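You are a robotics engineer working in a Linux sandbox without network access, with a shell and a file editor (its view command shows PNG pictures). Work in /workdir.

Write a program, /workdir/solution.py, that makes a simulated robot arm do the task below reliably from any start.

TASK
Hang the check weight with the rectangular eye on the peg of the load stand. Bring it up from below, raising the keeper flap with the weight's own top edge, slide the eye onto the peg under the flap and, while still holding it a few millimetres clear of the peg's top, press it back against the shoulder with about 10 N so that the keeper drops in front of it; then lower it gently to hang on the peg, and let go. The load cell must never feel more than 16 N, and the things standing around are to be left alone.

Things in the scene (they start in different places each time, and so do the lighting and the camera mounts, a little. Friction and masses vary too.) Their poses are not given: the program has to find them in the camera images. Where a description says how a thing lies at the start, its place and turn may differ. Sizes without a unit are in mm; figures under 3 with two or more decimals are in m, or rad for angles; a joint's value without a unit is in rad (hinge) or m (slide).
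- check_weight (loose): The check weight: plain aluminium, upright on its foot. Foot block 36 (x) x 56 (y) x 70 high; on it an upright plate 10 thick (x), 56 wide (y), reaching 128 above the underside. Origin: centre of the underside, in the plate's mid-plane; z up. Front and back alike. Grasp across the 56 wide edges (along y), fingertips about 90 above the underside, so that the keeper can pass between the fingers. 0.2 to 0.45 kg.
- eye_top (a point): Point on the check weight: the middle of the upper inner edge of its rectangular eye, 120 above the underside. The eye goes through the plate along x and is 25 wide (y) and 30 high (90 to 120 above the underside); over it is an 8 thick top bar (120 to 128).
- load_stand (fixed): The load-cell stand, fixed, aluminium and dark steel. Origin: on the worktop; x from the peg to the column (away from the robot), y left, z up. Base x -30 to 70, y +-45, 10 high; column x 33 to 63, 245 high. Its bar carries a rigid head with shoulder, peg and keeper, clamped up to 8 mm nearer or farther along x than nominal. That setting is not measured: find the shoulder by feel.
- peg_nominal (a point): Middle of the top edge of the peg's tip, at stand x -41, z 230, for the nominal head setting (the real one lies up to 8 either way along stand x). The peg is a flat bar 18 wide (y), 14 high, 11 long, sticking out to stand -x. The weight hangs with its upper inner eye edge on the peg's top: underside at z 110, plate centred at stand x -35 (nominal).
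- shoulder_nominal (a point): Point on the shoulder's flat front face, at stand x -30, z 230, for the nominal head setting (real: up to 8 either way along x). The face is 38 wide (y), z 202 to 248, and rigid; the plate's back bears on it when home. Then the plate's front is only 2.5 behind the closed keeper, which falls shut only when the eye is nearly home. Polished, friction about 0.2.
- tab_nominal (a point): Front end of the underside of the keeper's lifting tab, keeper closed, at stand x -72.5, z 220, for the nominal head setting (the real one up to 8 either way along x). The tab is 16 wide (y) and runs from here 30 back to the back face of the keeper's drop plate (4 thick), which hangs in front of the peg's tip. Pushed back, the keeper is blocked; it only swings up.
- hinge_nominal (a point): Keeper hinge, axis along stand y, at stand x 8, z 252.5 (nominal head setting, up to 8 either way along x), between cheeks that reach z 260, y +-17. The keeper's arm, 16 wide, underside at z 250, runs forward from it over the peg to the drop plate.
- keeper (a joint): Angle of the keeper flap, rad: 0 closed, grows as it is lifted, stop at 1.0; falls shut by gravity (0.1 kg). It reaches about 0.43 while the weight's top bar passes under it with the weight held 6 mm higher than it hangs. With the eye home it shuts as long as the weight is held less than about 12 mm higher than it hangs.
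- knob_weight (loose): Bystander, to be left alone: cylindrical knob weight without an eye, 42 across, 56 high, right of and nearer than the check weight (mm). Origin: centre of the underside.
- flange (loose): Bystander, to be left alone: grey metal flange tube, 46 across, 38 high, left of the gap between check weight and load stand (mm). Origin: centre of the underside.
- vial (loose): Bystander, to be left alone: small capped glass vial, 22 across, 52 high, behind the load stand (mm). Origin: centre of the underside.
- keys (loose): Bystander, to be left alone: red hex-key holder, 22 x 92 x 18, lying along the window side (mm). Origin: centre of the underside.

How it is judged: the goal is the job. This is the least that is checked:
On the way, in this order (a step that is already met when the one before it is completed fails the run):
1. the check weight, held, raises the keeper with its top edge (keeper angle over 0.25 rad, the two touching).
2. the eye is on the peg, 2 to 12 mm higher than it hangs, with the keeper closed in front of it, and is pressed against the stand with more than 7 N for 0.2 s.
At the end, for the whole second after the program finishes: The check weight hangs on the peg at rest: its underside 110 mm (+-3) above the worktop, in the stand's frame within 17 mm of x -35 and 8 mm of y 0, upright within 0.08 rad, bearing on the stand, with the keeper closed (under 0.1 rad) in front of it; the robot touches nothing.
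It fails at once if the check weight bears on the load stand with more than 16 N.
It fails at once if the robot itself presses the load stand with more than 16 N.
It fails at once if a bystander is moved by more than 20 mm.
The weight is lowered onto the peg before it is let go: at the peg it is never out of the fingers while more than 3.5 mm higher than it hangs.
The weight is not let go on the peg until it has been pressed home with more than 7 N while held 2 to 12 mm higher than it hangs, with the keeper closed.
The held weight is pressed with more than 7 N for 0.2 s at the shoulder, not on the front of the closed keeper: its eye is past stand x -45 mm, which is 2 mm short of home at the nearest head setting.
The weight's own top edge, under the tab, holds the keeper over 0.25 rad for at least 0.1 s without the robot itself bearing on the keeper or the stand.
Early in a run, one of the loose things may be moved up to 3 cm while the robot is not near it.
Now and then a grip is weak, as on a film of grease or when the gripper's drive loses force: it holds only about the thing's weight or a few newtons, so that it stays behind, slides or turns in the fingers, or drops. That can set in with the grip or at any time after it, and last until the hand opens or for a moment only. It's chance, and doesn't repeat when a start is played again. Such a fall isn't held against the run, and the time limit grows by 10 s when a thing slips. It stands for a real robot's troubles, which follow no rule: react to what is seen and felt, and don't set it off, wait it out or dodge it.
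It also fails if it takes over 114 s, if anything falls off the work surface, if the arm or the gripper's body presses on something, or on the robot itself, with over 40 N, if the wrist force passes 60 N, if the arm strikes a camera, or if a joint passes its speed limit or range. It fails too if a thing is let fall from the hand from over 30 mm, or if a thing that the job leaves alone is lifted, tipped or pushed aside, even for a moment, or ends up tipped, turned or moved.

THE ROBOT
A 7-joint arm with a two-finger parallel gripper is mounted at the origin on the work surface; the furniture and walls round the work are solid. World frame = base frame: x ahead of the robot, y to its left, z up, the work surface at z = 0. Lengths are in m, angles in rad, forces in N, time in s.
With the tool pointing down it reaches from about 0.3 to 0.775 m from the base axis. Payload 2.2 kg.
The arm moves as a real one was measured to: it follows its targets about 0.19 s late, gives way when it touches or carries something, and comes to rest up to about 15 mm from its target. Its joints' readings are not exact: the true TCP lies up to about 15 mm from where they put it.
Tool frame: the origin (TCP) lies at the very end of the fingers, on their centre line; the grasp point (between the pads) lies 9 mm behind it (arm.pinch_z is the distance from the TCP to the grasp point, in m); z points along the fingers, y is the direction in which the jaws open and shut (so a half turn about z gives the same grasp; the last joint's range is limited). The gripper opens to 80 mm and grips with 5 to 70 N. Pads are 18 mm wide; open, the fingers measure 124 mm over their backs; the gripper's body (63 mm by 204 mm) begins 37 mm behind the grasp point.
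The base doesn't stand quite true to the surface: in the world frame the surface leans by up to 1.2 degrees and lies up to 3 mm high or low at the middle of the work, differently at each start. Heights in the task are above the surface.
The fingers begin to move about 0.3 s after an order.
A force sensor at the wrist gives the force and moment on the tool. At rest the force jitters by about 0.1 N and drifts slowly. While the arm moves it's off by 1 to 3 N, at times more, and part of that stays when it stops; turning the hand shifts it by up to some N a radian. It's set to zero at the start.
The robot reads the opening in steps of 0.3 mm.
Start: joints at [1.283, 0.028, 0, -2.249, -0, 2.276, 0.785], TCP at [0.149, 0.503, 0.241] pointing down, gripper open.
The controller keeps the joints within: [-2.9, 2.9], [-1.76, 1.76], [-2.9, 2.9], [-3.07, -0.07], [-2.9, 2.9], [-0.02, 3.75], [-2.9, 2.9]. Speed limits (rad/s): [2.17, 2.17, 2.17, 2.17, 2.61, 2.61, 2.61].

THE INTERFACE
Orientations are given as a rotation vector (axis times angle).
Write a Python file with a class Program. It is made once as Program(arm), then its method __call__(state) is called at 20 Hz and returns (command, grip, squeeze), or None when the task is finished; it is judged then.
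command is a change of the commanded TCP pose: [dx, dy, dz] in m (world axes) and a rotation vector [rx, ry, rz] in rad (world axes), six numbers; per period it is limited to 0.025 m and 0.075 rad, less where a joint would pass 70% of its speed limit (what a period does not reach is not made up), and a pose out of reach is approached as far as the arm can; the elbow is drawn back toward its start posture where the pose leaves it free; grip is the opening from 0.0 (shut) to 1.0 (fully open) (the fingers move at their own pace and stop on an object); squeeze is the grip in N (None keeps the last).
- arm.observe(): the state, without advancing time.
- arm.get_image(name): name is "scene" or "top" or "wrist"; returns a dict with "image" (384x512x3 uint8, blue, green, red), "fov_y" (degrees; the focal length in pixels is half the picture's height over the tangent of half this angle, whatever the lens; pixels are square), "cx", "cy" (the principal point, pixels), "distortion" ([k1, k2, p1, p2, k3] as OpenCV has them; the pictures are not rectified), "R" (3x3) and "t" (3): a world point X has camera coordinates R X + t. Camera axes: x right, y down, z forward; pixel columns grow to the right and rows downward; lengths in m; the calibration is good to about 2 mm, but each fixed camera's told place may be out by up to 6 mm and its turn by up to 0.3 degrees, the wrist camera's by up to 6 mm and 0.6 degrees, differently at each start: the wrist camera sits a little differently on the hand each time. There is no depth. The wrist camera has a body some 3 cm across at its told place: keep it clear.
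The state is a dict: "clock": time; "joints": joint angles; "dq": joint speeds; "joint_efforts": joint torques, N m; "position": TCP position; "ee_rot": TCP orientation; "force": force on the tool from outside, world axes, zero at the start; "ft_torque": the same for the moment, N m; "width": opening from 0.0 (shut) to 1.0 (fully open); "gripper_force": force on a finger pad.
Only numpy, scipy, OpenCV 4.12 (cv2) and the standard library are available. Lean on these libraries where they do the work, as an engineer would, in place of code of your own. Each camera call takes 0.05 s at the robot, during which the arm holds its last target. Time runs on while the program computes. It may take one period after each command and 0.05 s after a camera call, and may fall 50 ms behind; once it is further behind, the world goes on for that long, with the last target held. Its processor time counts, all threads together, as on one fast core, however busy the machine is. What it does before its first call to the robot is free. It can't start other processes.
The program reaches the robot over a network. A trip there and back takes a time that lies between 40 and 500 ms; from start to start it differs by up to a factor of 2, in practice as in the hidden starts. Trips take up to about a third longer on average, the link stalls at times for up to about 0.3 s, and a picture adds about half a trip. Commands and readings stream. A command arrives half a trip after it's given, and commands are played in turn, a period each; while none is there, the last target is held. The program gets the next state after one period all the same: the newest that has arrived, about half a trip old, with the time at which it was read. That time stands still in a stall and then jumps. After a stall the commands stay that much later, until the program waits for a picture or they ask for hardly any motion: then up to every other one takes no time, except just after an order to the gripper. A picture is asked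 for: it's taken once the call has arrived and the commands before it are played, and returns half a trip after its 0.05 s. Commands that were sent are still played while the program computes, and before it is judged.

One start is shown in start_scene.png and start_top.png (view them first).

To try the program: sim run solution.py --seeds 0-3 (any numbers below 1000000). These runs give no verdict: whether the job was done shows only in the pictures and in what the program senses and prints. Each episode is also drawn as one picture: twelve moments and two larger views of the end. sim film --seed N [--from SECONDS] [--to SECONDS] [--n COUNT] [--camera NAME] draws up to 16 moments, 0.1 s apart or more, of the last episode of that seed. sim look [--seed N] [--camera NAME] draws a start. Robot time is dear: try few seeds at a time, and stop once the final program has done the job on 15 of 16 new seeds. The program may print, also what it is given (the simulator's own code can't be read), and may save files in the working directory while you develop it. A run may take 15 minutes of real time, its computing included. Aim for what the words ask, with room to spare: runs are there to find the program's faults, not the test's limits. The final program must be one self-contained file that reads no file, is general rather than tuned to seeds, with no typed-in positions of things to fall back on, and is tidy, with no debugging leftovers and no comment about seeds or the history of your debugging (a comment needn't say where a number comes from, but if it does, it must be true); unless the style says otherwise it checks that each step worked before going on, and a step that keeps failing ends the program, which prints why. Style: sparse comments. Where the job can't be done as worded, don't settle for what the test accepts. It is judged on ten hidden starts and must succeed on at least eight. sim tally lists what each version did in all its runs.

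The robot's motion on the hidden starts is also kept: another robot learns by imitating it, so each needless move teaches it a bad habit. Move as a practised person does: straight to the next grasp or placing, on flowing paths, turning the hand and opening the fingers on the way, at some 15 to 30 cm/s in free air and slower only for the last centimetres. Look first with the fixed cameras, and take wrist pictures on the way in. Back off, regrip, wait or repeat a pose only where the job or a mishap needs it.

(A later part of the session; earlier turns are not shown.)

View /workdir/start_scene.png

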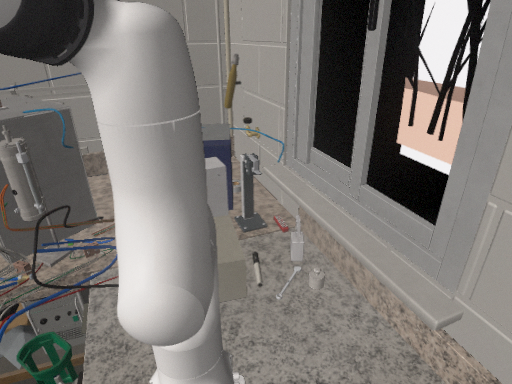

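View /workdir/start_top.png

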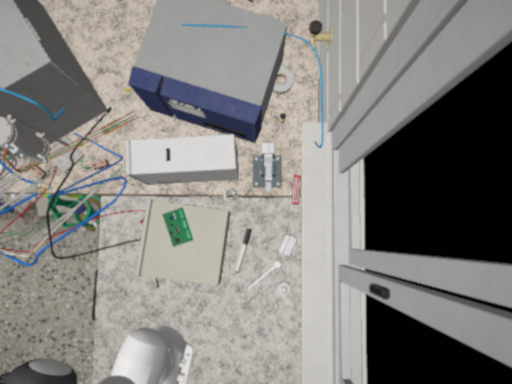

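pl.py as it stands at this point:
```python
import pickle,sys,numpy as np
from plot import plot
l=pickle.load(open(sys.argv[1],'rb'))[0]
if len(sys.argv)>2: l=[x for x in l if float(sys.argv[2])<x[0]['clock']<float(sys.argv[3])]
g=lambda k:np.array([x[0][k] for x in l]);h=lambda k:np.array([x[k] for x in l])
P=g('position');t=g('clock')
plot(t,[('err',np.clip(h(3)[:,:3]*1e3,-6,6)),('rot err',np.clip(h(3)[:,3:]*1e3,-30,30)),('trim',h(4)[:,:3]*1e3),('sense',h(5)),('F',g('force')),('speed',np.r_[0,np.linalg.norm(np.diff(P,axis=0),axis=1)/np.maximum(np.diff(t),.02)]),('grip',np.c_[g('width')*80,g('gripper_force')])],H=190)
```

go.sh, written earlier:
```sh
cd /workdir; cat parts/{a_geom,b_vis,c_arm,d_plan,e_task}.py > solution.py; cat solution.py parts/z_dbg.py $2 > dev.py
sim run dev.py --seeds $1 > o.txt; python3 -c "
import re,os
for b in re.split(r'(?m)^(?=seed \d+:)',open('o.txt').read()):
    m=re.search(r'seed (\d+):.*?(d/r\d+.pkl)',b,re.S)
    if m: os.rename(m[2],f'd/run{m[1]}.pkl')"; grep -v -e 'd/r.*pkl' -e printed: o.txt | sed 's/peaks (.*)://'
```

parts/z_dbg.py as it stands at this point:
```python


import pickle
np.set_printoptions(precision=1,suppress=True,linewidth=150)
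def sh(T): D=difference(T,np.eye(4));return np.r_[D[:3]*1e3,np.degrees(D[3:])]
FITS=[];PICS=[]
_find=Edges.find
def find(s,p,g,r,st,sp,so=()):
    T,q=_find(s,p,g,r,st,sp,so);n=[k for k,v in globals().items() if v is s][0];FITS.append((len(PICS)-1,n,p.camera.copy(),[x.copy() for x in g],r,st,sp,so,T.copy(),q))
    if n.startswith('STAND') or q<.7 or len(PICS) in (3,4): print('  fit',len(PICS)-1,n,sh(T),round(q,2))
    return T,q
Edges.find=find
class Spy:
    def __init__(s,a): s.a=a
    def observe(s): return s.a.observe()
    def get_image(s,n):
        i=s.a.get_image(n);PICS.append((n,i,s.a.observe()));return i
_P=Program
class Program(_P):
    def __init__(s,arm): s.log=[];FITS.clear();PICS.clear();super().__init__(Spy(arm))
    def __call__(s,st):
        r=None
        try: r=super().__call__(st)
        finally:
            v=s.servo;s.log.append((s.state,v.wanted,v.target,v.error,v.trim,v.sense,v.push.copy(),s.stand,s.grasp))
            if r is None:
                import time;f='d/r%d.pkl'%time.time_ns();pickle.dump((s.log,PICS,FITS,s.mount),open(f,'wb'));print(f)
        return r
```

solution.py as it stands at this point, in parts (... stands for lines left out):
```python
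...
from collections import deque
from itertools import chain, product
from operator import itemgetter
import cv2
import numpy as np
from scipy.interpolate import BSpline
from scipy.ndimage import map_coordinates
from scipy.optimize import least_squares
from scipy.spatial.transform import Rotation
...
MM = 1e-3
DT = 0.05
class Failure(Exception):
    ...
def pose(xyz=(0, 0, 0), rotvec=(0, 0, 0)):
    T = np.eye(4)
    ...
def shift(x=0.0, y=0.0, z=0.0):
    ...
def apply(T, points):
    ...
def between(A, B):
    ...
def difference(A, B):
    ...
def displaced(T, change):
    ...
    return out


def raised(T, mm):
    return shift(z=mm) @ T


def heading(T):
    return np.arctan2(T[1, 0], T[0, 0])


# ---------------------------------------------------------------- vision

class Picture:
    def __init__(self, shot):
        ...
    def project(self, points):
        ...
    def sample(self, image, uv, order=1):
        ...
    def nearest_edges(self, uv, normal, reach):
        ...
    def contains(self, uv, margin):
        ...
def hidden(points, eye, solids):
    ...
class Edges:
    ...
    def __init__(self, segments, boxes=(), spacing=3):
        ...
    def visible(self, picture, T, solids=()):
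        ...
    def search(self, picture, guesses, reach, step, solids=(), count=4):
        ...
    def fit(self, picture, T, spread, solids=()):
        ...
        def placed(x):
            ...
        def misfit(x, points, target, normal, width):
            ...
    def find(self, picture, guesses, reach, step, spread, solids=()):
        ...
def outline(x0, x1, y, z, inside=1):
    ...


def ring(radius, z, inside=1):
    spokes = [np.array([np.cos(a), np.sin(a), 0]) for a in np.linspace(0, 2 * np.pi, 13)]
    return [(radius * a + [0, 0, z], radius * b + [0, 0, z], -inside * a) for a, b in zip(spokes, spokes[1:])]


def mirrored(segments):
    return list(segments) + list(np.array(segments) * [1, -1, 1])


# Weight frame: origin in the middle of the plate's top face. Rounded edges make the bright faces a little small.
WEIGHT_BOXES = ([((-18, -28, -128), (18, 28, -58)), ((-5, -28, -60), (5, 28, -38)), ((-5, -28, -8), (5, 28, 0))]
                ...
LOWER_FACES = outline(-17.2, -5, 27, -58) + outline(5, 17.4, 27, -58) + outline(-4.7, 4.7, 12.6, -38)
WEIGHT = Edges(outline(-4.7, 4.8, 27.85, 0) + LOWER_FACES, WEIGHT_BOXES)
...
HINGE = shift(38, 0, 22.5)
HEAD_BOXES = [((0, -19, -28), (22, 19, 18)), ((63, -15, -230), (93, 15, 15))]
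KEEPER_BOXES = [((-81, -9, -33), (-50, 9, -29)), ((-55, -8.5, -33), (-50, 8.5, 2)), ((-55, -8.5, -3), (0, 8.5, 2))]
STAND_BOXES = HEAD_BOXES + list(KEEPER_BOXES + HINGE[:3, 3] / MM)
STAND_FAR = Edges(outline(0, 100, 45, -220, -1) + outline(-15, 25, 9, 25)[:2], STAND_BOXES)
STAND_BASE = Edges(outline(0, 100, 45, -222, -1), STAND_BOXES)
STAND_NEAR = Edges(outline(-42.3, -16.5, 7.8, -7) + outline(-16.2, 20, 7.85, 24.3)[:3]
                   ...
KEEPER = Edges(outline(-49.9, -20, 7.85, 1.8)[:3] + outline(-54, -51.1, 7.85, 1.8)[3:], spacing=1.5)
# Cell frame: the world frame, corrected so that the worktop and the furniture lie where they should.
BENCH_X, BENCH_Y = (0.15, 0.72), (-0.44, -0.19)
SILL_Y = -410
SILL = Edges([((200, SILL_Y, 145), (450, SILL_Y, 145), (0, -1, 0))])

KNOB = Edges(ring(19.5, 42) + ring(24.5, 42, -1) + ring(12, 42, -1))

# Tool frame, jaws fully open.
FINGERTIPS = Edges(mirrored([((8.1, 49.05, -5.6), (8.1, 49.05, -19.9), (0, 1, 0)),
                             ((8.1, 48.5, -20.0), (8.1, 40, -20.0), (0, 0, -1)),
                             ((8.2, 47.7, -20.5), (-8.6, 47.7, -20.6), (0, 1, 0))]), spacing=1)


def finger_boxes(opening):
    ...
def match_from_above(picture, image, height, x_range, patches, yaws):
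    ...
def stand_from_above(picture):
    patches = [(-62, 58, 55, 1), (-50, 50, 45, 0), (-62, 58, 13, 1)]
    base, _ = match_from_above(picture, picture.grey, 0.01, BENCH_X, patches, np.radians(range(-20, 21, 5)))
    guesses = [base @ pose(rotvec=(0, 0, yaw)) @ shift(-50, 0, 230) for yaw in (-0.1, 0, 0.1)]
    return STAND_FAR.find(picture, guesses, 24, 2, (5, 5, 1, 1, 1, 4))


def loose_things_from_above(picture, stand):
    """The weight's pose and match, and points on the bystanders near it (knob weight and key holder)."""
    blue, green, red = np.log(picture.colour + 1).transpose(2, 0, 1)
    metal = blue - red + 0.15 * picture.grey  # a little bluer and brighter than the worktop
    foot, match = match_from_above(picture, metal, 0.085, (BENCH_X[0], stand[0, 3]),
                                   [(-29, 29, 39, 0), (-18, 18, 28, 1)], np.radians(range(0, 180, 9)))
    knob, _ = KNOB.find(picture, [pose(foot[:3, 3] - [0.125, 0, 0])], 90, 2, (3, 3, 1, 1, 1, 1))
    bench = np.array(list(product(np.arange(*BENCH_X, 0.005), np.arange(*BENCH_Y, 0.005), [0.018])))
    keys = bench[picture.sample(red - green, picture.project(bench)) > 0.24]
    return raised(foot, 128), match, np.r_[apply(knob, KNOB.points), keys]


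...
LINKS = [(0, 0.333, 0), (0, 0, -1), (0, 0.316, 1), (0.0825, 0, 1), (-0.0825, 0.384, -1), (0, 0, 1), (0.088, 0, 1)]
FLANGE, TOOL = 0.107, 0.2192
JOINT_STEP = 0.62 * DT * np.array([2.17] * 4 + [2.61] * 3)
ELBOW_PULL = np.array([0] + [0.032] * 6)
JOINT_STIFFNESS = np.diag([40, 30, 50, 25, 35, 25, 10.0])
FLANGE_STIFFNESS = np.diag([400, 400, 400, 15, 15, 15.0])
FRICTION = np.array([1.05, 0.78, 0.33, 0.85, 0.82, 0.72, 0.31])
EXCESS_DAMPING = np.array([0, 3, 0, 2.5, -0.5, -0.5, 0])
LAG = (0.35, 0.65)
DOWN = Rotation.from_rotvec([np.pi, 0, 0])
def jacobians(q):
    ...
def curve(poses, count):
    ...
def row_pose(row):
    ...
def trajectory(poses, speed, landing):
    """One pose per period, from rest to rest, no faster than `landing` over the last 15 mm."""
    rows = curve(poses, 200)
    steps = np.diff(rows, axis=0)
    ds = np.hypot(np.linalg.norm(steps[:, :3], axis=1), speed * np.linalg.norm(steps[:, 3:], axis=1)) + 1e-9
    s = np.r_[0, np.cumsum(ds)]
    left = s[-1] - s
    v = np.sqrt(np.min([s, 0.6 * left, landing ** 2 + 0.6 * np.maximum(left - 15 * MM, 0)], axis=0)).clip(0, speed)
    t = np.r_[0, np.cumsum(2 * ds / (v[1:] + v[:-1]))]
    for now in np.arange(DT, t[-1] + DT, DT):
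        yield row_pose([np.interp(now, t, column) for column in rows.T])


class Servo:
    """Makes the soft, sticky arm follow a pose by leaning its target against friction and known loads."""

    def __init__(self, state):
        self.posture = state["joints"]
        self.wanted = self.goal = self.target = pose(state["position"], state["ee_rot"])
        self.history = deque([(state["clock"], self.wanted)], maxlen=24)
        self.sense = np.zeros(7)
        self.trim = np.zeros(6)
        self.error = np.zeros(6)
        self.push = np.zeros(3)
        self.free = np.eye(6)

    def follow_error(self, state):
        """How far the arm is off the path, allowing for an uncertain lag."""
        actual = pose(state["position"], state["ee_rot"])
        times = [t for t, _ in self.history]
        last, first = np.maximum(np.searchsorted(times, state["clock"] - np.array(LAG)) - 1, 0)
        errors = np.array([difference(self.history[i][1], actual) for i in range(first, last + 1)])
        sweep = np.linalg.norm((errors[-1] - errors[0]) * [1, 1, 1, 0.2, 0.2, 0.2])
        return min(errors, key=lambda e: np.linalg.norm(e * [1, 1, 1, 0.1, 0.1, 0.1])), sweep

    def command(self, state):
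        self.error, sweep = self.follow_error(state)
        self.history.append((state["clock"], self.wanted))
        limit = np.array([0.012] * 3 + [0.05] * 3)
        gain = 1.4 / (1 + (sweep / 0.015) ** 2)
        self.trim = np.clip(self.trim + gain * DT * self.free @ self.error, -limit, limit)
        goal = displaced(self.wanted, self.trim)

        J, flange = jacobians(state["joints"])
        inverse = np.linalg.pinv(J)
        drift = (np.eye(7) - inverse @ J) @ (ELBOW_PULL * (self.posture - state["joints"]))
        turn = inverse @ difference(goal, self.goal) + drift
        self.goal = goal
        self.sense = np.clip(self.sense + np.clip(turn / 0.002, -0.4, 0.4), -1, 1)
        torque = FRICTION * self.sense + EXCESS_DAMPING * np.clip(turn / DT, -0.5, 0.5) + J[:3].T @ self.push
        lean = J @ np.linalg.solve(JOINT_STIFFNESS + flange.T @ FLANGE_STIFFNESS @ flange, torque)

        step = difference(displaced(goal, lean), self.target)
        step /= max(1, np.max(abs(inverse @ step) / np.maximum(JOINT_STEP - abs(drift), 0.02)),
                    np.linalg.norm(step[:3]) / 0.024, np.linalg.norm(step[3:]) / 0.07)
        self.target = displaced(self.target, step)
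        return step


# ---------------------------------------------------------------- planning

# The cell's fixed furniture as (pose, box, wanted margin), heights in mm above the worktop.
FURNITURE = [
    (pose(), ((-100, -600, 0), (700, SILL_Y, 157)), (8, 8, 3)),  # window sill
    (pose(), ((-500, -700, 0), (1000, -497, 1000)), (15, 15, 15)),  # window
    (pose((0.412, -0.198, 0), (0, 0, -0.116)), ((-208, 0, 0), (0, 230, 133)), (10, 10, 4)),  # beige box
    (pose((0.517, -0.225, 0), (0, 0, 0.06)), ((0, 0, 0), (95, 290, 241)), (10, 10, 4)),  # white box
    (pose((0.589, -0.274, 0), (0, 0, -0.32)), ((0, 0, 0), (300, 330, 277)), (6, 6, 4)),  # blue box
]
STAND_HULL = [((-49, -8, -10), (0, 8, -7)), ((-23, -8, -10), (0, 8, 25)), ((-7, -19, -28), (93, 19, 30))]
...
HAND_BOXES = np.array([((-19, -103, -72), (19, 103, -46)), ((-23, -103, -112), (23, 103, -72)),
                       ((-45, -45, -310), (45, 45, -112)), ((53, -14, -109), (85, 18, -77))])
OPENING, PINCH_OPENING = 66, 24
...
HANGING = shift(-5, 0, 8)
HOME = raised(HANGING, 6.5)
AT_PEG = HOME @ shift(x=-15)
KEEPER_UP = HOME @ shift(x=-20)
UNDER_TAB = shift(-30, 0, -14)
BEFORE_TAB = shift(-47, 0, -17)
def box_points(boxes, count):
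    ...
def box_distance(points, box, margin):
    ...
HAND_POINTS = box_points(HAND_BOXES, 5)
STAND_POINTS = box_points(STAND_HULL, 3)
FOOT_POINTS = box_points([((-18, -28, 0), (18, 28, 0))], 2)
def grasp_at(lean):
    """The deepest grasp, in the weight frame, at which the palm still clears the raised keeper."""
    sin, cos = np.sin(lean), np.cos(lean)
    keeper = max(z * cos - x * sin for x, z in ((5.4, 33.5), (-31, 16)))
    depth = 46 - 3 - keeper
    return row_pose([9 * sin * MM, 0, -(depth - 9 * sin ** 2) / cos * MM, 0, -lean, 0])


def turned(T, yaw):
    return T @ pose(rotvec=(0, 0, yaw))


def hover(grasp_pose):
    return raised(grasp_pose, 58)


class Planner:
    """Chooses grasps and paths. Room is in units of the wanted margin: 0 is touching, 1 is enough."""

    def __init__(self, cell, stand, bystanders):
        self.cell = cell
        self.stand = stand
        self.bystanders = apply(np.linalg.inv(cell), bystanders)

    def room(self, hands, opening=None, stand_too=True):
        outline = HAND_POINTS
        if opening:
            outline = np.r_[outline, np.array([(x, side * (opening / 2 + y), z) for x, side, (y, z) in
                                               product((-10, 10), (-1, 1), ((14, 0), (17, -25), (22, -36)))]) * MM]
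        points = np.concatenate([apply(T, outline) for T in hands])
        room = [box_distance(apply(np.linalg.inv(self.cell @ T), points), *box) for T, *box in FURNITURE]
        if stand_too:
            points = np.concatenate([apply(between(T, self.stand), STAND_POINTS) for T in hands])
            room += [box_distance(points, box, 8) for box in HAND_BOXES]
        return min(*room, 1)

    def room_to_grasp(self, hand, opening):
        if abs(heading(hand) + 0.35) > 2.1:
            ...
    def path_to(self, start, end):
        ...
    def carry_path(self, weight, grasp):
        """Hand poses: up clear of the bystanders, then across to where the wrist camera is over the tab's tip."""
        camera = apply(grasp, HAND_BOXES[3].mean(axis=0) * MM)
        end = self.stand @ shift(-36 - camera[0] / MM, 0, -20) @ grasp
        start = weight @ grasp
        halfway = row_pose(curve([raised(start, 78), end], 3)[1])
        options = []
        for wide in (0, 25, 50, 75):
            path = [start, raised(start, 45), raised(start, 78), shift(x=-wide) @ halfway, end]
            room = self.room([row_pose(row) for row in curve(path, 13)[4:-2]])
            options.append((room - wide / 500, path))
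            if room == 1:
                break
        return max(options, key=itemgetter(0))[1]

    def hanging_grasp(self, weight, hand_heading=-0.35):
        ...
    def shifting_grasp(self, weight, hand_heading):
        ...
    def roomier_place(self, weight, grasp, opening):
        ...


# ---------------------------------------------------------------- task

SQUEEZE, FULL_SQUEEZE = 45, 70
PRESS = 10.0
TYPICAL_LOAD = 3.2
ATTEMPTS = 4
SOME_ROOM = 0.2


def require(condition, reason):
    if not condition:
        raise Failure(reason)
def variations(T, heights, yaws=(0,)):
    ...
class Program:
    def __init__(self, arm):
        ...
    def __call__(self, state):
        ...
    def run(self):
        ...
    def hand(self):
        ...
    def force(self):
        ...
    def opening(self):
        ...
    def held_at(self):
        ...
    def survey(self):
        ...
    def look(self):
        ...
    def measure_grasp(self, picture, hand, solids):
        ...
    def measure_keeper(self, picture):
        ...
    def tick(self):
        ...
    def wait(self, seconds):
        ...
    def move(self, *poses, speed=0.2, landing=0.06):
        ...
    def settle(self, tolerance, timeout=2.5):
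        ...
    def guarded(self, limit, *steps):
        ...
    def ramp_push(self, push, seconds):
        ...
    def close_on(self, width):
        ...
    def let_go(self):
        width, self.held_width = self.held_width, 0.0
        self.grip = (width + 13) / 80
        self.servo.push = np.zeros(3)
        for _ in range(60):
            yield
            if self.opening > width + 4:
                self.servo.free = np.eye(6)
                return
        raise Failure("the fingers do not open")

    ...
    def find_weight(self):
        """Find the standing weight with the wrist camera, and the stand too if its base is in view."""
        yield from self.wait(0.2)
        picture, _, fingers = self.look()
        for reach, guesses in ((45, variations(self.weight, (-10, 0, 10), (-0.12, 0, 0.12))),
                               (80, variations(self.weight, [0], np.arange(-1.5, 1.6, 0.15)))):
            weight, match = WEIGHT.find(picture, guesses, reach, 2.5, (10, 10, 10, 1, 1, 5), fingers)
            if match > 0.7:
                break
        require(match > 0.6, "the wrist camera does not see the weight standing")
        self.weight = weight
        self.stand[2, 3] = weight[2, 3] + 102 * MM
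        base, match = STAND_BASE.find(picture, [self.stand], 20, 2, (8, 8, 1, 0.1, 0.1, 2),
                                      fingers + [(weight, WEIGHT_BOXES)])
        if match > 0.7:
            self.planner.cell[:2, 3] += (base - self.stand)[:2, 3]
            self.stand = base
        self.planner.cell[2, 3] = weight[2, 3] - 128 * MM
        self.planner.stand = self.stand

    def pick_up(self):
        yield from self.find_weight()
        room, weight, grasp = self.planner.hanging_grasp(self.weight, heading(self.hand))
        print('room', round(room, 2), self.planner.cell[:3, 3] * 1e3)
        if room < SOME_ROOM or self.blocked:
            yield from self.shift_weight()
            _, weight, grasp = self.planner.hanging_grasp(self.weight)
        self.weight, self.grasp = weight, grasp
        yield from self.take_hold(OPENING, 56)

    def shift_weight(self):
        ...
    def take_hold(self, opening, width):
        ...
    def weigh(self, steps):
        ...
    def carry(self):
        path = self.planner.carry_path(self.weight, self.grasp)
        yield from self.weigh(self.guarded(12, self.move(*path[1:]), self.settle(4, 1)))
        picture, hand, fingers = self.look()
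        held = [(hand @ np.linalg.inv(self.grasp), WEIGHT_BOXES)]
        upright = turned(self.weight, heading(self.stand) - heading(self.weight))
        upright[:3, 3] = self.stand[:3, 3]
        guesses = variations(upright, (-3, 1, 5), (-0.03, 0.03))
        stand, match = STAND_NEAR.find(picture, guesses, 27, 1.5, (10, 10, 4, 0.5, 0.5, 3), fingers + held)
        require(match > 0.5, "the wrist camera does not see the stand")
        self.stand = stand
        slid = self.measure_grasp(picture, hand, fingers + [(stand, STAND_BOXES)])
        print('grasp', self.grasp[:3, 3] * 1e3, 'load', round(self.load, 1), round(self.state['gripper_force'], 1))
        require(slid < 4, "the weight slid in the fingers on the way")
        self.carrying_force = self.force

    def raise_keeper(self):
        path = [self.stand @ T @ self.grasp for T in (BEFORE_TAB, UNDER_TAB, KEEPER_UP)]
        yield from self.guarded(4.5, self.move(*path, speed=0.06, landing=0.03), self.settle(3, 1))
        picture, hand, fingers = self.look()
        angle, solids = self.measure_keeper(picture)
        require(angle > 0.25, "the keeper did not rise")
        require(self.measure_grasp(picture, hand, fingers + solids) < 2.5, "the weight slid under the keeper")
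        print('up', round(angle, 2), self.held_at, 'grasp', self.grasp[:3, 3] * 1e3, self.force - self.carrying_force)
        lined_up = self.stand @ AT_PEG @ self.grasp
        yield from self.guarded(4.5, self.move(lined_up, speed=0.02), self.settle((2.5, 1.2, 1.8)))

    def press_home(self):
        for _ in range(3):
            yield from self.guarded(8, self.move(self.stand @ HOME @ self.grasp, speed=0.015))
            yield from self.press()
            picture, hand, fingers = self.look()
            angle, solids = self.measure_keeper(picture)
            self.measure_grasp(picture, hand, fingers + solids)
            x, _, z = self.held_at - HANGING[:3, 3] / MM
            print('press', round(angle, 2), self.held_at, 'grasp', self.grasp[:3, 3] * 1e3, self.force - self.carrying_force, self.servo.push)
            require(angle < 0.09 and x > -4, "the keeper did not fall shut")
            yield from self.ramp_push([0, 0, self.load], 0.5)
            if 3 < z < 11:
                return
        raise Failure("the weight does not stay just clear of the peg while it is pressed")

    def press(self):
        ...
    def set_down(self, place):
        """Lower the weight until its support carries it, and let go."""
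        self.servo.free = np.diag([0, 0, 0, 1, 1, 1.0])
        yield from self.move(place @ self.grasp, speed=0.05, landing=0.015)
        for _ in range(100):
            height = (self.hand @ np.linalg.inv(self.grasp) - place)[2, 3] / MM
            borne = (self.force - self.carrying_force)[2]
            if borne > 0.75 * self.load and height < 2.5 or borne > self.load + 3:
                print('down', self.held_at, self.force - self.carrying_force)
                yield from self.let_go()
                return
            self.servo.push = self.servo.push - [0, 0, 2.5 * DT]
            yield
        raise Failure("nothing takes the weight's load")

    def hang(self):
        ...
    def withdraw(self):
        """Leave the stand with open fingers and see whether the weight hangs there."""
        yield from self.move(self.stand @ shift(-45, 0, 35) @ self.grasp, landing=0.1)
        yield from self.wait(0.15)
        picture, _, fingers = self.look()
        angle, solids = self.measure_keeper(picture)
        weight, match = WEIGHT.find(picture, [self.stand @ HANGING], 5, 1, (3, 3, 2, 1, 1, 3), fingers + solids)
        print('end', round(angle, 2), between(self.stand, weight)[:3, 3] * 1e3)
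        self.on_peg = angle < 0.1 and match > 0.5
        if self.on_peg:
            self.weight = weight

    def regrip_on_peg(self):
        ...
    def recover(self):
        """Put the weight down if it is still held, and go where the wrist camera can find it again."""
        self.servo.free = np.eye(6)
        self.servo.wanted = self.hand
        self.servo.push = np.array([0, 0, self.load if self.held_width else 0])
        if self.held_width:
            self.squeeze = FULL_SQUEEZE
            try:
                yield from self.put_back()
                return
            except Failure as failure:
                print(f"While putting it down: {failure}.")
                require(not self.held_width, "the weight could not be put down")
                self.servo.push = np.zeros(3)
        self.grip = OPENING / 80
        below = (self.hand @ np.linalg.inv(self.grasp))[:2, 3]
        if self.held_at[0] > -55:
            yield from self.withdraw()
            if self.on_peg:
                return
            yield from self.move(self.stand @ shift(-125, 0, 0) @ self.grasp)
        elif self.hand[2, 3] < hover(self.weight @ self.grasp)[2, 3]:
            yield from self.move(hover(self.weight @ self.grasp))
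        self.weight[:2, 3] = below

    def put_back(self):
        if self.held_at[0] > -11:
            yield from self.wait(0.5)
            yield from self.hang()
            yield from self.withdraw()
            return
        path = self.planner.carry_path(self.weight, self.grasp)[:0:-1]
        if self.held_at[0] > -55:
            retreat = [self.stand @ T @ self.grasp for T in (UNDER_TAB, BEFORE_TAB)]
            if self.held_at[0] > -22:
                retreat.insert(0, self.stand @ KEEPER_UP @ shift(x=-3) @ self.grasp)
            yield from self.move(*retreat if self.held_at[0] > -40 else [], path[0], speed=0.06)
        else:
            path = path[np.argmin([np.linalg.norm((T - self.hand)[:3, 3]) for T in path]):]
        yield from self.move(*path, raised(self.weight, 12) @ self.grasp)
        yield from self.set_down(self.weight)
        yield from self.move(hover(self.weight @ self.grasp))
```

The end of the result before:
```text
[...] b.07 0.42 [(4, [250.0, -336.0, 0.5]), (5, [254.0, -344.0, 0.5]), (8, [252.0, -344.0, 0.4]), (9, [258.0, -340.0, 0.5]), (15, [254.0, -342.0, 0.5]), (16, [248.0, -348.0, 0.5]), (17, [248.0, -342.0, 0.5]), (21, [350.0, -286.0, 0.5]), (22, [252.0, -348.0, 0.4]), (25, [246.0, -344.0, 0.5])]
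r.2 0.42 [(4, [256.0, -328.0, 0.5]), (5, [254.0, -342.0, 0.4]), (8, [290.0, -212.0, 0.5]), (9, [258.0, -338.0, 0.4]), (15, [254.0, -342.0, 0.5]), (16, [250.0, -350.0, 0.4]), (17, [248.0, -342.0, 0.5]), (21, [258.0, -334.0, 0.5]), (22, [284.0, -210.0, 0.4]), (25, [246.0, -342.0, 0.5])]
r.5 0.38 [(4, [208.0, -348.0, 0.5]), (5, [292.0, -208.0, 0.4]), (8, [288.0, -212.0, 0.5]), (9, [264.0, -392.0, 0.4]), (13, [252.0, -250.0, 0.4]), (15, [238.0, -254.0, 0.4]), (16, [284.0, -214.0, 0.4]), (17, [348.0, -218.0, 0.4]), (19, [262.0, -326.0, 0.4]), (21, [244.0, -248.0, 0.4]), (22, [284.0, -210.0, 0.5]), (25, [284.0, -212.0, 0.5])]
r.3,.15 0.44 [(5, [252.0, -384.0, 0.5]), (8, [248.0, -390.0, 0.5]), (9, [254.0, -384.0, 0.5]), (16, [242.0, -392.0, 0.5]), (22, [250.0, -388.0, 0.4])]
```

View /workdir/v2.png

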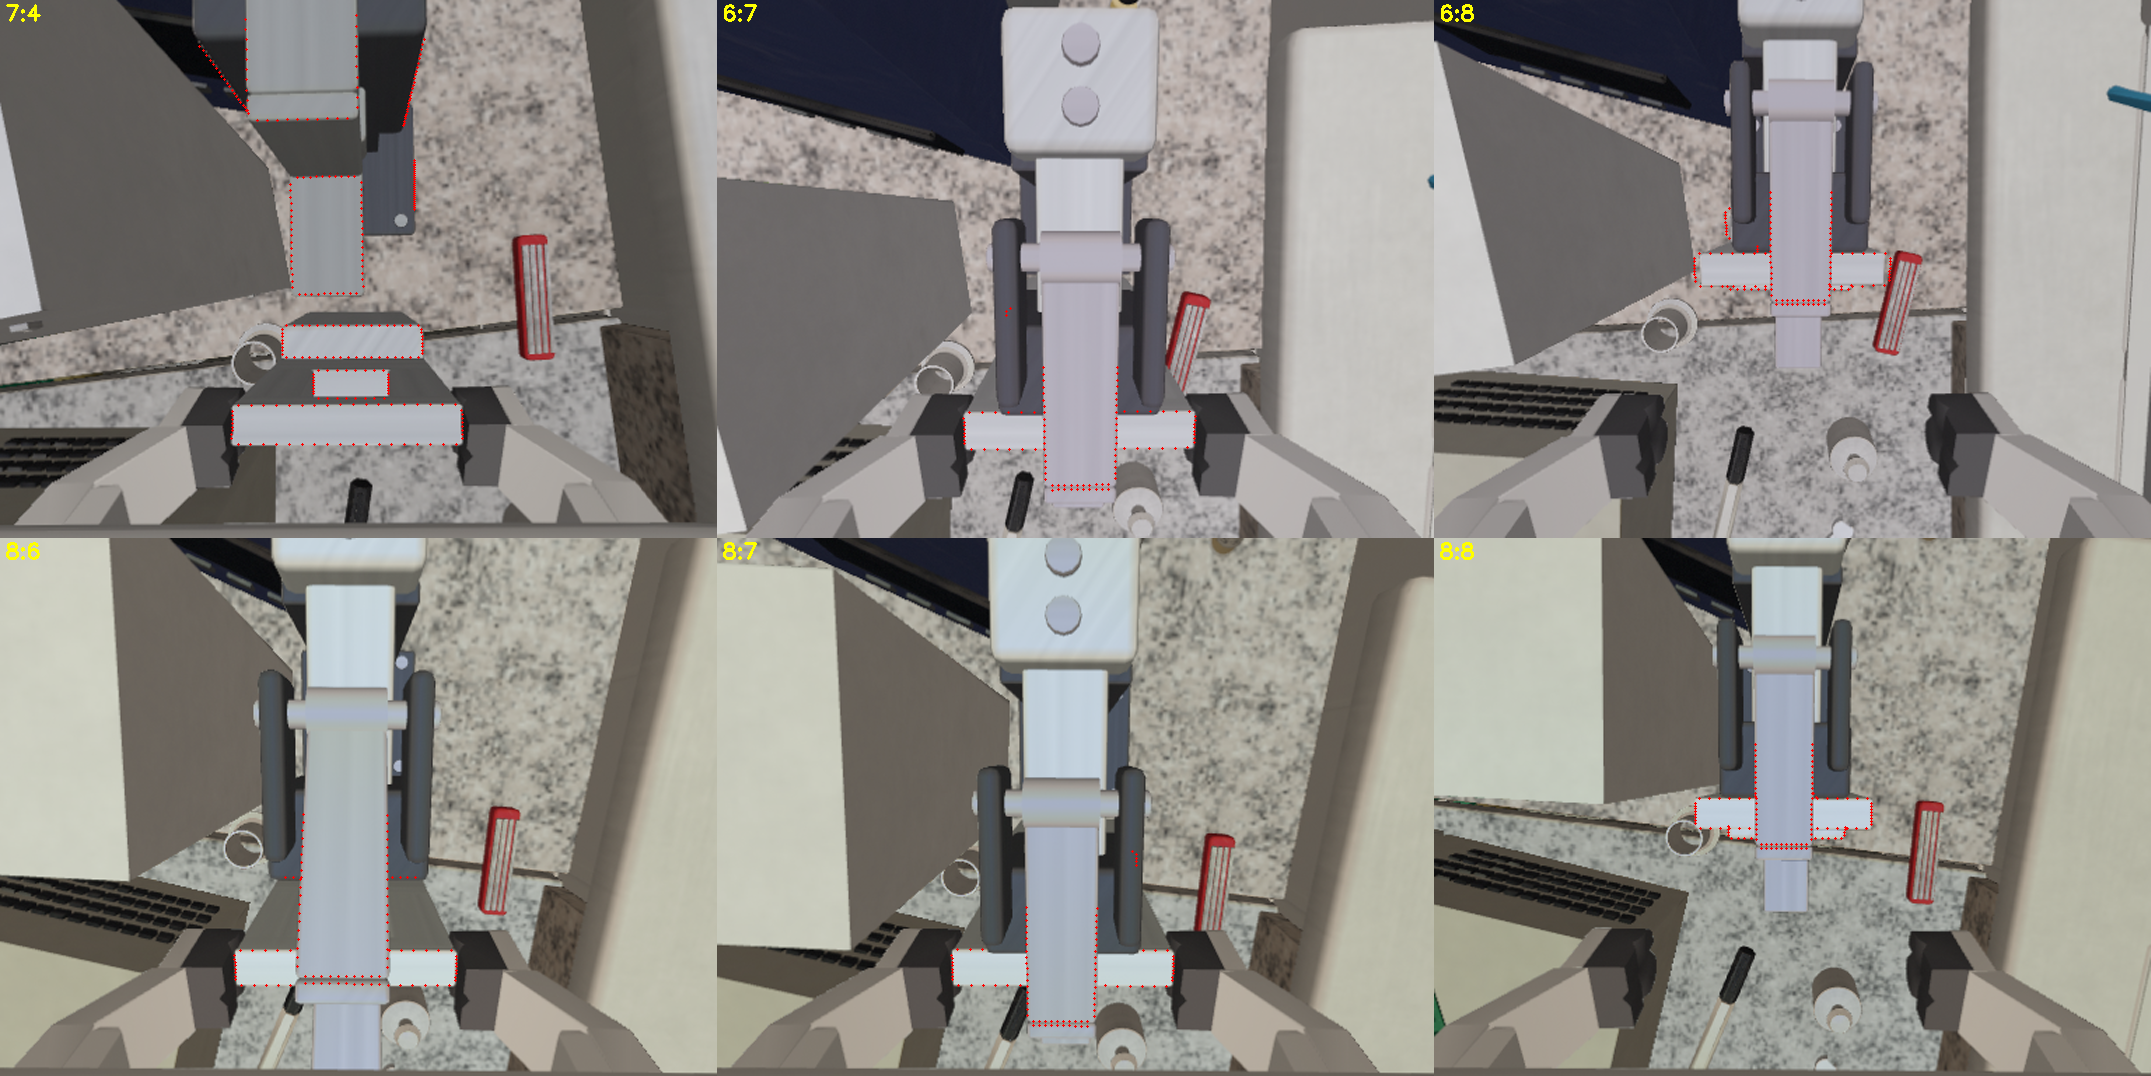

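```bash
cd /workdir; cat > ed.py <<'E'
class F:
    def __init__(s,n): s.n=f'/workdir/parts/{n}.py'
    def __enter__(s): s.s=open(s.n).read();return s
    def __exit__(s,t,*a):
        if t is None: open(s.n,'w').write(s.s)
    def r(s,a,b):
        assert a in s.s,a
        s.s=s.s.replace(a,b)
    def sub(s,a,b,new):
        i=s.s.index(a);j=s.s.index(b,i) if b else len(s.s);s.s=s.s[:i]+new+s.s[j:]
E
python3 - <<'E'
from ed import F
with F('b_vis') as f:
    f.sub("def ring(","def mirrored","")
    f.sub("KNOB = ","# Tool frame, jaws","")
    f.sub("    knob, _ = ","    bench =",'''    knob, _ = match_from_above(picture, metal, 0.04, foot[0, 3] - np.array([0.125, 0.04]),
                               [(-29, 29, 29, 0), (-20, 20, 12, 1), (-12, 12, 20, 1)], [0])
    rim = [(turned(knob, angle) @ shift(x=21))[:3, 3] for angle in np.linspace(0, 2 * np.pi, 16)]
''')
    f.r("apply(knob, KNOB.points), keys","rim, keys")
    f.r("base @ pose(rotvec=(0, 0, yaw)) @","turned(base, yaw) @")
with F('a_geom') as f:
    f.r("def heading","def turned(T, yaw):\n    return T @ pose(rotvec=(0, 0, yaw))\n\n\ndef heading")
with F('d_plan') as f:
    f.sub("def turned","def hover",'''def camera_lead(grasp):
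    """How far the wrist camera is ahead of the held weight, in mm."""
    return apply(grasp, HAND_BOXES[3].mean(axis=0) * MM)[0] / MM


''')
    f.r("FURNITURE = [","WHITE_BOX = pose((0.517, -0.225, 0), (0, 0, 0.06))\nFURNITURE = [")
    f.r("    (pose((0.517, -0.225, 0), (0, 0, 0.06)),","    (WHITE_BOX,")
    f.r('''bystanders)

    def room(''','''bystanders)
        self.stand_in_cell = between(cell, stand)[:3, 3]

    def locate(self, stand, axes):
        """Take a better estimate of the stand, and move the cell with it along these axes."""
        self.stand = stand
        self.cell[axes, 3] = (stand[:3, 3] - self.stand_in_cell)[axes]

    def low_lane(self):
        """The stand frame, moved to the right if the left finger would not otherwise pass the white box."""
        gap = (self.cell @ WHITE_BOX - self.stand @ BEFORE_TAB @ shift(y=54))[1, 3] / MM
        return self.stand @ shift(y=np.clip(gap - 8, -14, 0))

    def room(''')
    f.r("((14, 0), (17, -25), (22, -36))","((14, 0), (18, -26), (24, -36))")
    f.sub("        camera = apply(grasp","        start = ","        end = self.low_lane() @ shift(-36 - camera_lead(grasp), 0, -20) @ grasp\n")
with F('e_task') as f:
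    f.sub("        if match > 0.7:\n            self.planner.cell","    def pick_up",'''        if match > 0.7:
            self.stand = base
            self.planner.locate(base, [0, 1])
        self.planner.cell[2, 3] = weight[2, 3] - 128 * MM

''')
    f.r("        self.stand = stand\n","        self.stand = stand\n        self.planner.locate(stand, [1])\n")
    f.r("        path = [self.stand @ T @ self.grasp for T in (BEFORE_TAB, UNDER_TAB, KEEPER_UP)]\n        yield from self.guarded(4.5, self.move(*path,","        yield from self.guarded(4.5, self.move(*self.way_in(),")
    f.r("    def raise_keeper(",'''    def way_in(self):
        lane = self.planner.low_lane()
        return [T @ self.grasp for T in (lane @ BEFORE_TAB, lane @ UNDER_TAB, self.stand @ KEEPER_UP)]

    def raise_keeper(''')
    f.sub("            retreat = [self.stand","        else:\n            path = path[",'''            passed = [T for T, x in zip(self.way_in(), (-45, -40, -22)) if self.held_at[0] > x]
            yield from self.move(*passed[::-1], path[0], speed=0.06)
''')
    f.r("width + 13","width + 10")
    f.r("angle < 0.09 and x > -4","angle < SHUT and x > -3")
    f.r("angle < 0.1 and","angle < SHUT and")
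    f.r("ATTEMPTS = 4","SHUT = 0.07\nATTEMPTS = 4")
    f.r("shift(-45, 0, 35)","shift(-10 - max(35, camera_lead(self.grasp)), 0, 35)")
    f.r("WEIGHT.find(picture, [self.stand @ HANGING], 5, 1, (3, 3, 2, 1, 1, 3), fingers + solids)","WEIGHT.find(picture, guesses, 5, 1, (3, 3, 1, 1, 1, 3), fingers + solids)")
    f.r("        weight, match = WEIGHT.find(picture, guesses, 5,","        guesses = variations(self.stand @ HANGING, (-2, 0), (-0.05, 0, 0.05))\n        weight, match = WEIGHT.find(picture, guesses, 5,")
    f.r("        self.servo.free = np.diag([0, 0, 0, 1, 1, 1.0])\n","        self.servo.free = np.eye(6)\n        self.servo.free[:3, :3] = np.outer(place[:3, 1], place[:3, 1])\n")
with F('z_dbg') as f: f.r("n.startswith('STAND') or q<.7 or len(PICS) in (3,4)","q<.75")
E
bash go.sh 7,10-17; python3 pl.py d/run11.pkl
```

View /workdir/v.png

```text
seed 7: ran (29.52 s, 1.06 s of it while the program computed)
   {'wrist_N': 10.81, 'joint_speed': 0.54}
    room 1 [ -2.8 -10.4   6.4]
    lean 20 [  3.1   0.  -13.1] got [  3.6  -0.2 -12. ]
    grasp [  2.   -0.1 -13.5] load 4.2 45.0
      fit 5 KEEPER [ 592.7 -292.   263.4    1.7   22.    -6.6] 0.71
    up 0.42 [-25.   -0.9  13.4] grasp [  2.1  -0.1 -13.4] [-0.1  0.2 -0.8]
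    press -0.07 [-4.7  1.3 14.9] grasp [  2.8  -0.2 -13. ] [-9.6  1.4  1. ] [ 9.2 -1.2  4.5]
    down [-6.9  1.9  5. ] [-1.4  1.4  3.1]
    end -0.07 [-6.6  1.2  5.8]
    The weight hangs on the peg behind the closed keeper.
seed 10: ran (28.57 s, 1.09 s of it while the program computed)
   {'wrist_N': 9.67, 'joint_speed': 0.41}
    room 1 [ -6.3 -12.6   6.3]
    lean 4 [ 0.6  0.  -9.9] got [ 0.6  0.7 -9. ]
    grasp [ -0.9  -0.  -10.9] load 2.5 45.0
    up 0.3 [-25.4   2.2  12.9] grasp [ -0.7  -0.  -11. ] [-0.1 -0.1 -1. ]
      fit 6 WEIGHT [ 567.7 -327.7  251.3   -5.3   -3.3   -4.9] 0.72
    press -0.05 [-5.1 -0.1 15.9] grasp [ -1.8   0.4 -11.6] [-9.6  0.1  1.2] [ 9.2 -1.3  2.4]
    down [-6.4  0.9 10.2] [-1.3 -0.5  1.9]
      fit 7 WEIGHT [ 566.1 -326.2  243.3   -2.6    0.7   -7.5] 0.72
    end -0.08 [-6.8  2.   7.9]
    The weight hangs on the peg behind the closed keeper.
seed 11: ran (28.67 s, 0.93 s of it while the program computed)
   {'wrist_N': 9.87, 'joint_speed': 0.47}
    room 1 [ 9.1 -3.5  0.5]
    lean 20 [  3.1   0.  -13.1] got [  2.4   0.3 -12.3]
    grasp [  1.8  -0.1 -13.2] load 3.1 45.0
    up 0.38 [-26.1   1.3  11.5] grasp [  2.4  -0.2 -13. ] [-0.6  0.2 -0.7]
    press -0.05 [-6.3  0.2 14.7] grasp [  2.4  -0.1 -13. ] [-9.1  0.9 -0.4] [ 9.3 -1.7  3.3]
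    down [-8.1  1.6  7.5] [-1.4  0.7  2.5]
    end -0.05 [-7.9  1.5  6.8]
    The weight hangs on the peg behind the closed keeper.
seed 12: ran (26.19 s, 1.07 s of it while the program computed)
   {'wrist_N': 9.84, 'joint_speed': 0.66}
    room 1 [-2.3 -2.9  4.7]
    lean 20 [  3.1   0.  -13.1] got [  4.2   0.2 -12.8]
    grasp [  3.   -0.  -13.1] load 2.9 45.0
      fit 5 KEEPER [ 596.2 -345.9  263.3   -0.4   19.8   -7.1] 0.72
    up 0.37 [-25.2   1.6  11.6] grasp [  3.    0.  -13.1] [-0.2 -0.1 -1. ]
    press -0.05 [-5.6 -0.  15.2] grasp [  3.5   0.  -12.6] [-9.1  1.4  1.1] [ 9.6 -1.1  3.2]
    down [-6.8  1.6  7.4] [-1.7  0.9  2.3]
    end 0.01 [-6.9  1.3  7.7]
    The weight hangs on the peg behind the closed keeper.
seed 13: ran (38.33 s, 0.99 s of it while the program computed)
   {'wrist_N': 10.51, 'joint_speed': 0.49}
    room -0.01 [-11.4 -12.    7. ]
    SHIFT 1 24 [  0.    0.    0.    8.4   3.4 399.9]
    lean 0 [  0.  10. -10.] got [ 1.6 11.4 -9.2]
    down [-124.9    0.   -99.2] [-0.7  0.1  2.6]
    lean 4 [ 0.6  0.  -9.9] got [  0.6   0.8 -10.6]
    grasp [ -1.2  -0.1 -11. ] load 3.3 45.0
    up 0.32 [-24.8   1.2  12. ] grasp [ -0.8  -0.1 -11. ] [ 0.2 -0.3 -0.2]
    press -0.01 [-4.9  0.4 14.7] grasp [ -0.6  -0.1 -11. ] [-9.  -2.6  1.3] [10.6  1.2  3.1]
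    down [-6.4  2.3  8.5] [-2.3 -0.   3.2]
    end -0.06 [-6.9  2.1  9.1]
    The weight hangs on the peg behind the closed keeper.
seed 14: ran (40.88 s, 1.11 s of it while the program computed)
   {'wrist_N': 10.09, 'joint_speed': 0.32}
      fit 2 STAND_BASE [ 560.5 -309.2  231.9   -0.5   -0.5    8.6] 0.0
    room -0.95 [0.  5.  1.9]
    SHIFT 1 24 [ 0. 30.  0.  0.  0.  0.]
    lean 0 [  0.   0. -10.] got [-0.1 -1.  -9.1]
    down [-205.     8.9  -96.6] [-0.2 -1.6  6.3]
    lean 9 [  1.4   0.  -10.7] got [  1.    0.3 -10.9]
    grasp [ 0.8  0.  -8.9] load 2.8 45.0
    up 0.33 [-25.    1.4  13. ] grasp [ 0.9  0.  -8.9] [-0.1 -0.  -0.6]
      fit 7 WEIGHT [ 554.8 -325.7  251.2   -1.6   -0.9    8.5] 0.63
    press -0.07 [-6.2 -0.7 14.9] grasp [ 0.9  0.  -8.9] [-9.3 -1.6  1.7] [8.4 1.3 2.8]
    down [-6.5  1.8  8.3] [-0.9  0.5  2.4]
    end -0.12 [-6.8  1.2  6.1]
    The weight hangs on the peg behind the closed keeper.
seed 15: ran (28.82 s, 1.0 s of it while the program computed)
   {'wrist_N': 10.45, 'joint_speed': 0.54}
    room 1 [-2.  -7.2  2.8]
    lean 20 [  3.1   0.  -13.1] got [  2.4   0.5 -14.3]
    grasp [  5.1  -0.1 -11.4] load 3.1 45.0
    up 0.39 [-24.9  -1.8  12.1] grasp [  5.2  -0.1 -11.4] [ 0.1 -0.5 -0.5]
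    press -0.06 [-4.8  1.5 15.3] grasp [  5.8  -0.  -11.1] [-9.3  1.6  1.3] [ 9.5 -1.9  3.3]
    down [-7.1  1.9  6.1] [-0.7  1.3  2.3]
    end -0.05 [-7.2  1.3  5.8]
    The weight hangs on the peg behind the closed keeper.
seed 16: ran (31.26 s, 1.11 s of it while the program computed)
   {'wrist_N': 10.41, 'joint_speed': 0.53}
    room 1 [ 1.1 -8.9  8.4]
    lean 14 [  2.2   0.  -11.6] got [  2.7   1.6 -11.2]
    grasp [  3.4  -0.  -12.9] load 3.6 45.0
    up 0.37 [-26.3   0.7  11.5] grasp [  3.6   0.  -12.6] [ 0.  -0.  -0.7]
    press -0.01 [-5.8  0.4 14.8] grasp [  4.    0.  -12.5] [-9.4  0.6  1.7] [ 8.8 -0.4  3.6]
    down [-6.5  3.   8.3] [-2.8  0.7  2.8]
    end -0.07 [-6.8  2.3  7.8]
    The weight hangs on the peg behind the closed keeper.
seed 17: ran (22.07 s, 1.09 s of it while the program computed)
   {'wrist_N': 10.89, 'joint_speed': 0.7}
      fit 2 STAND_BASE [ 562.2 -324.3  234.1    1.    -0.3   -3.8] 0.0
    room -2.44 [ 0.  -0.2  4.1]
    Attempt 1: the hand has no room at the weight.
    room -1.0 [ 1.6 -9.8  3. ]
    SHIFT -0.06426437354827641 24 [ 0. 15.  0.  0.  0.  0.]
    Attempt 2: something is in the way.
    room -0.93 [  0.2 -12.3   3.9]
    SHIFT 0.028369193401289294 24 [ 0. 15.  0.  0.  0.  0.]
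    Attempt 3: something is in the way.
    room -0.95 [  0.3 -12.2   3.5]
    SHIFT 0.011812614782897413 24 [ 0. 15.  0.  0.  0.  0.]
    Attempt 4: something is in the way.
    Stopped: the weight was not pressed home in 4 attempts.
seed 7 drawn, picture: /workdir/pics/film_54_7.png
seed 10 drawn, picture: /workdir/pics/film_54_10.png
seed 11 drawn, picture: /workdir/pics/film_54_11.png
seed 12 drawn, picture: /workdir/pics/film_54_12.png
seed 13 drawn, picture: /workdir/pics/film_54_13.png
seed 14 drawn, picture: /workdir/pics/film_54_14.png
seed 15 drawn, picture: /workdir/pics/film_54_15.png
seed 16 drawn, picture: /workdir/pics/film_54_16.png
seed 17 drawn, picture: /workdir/pics/film_54_17.png
9 run
```

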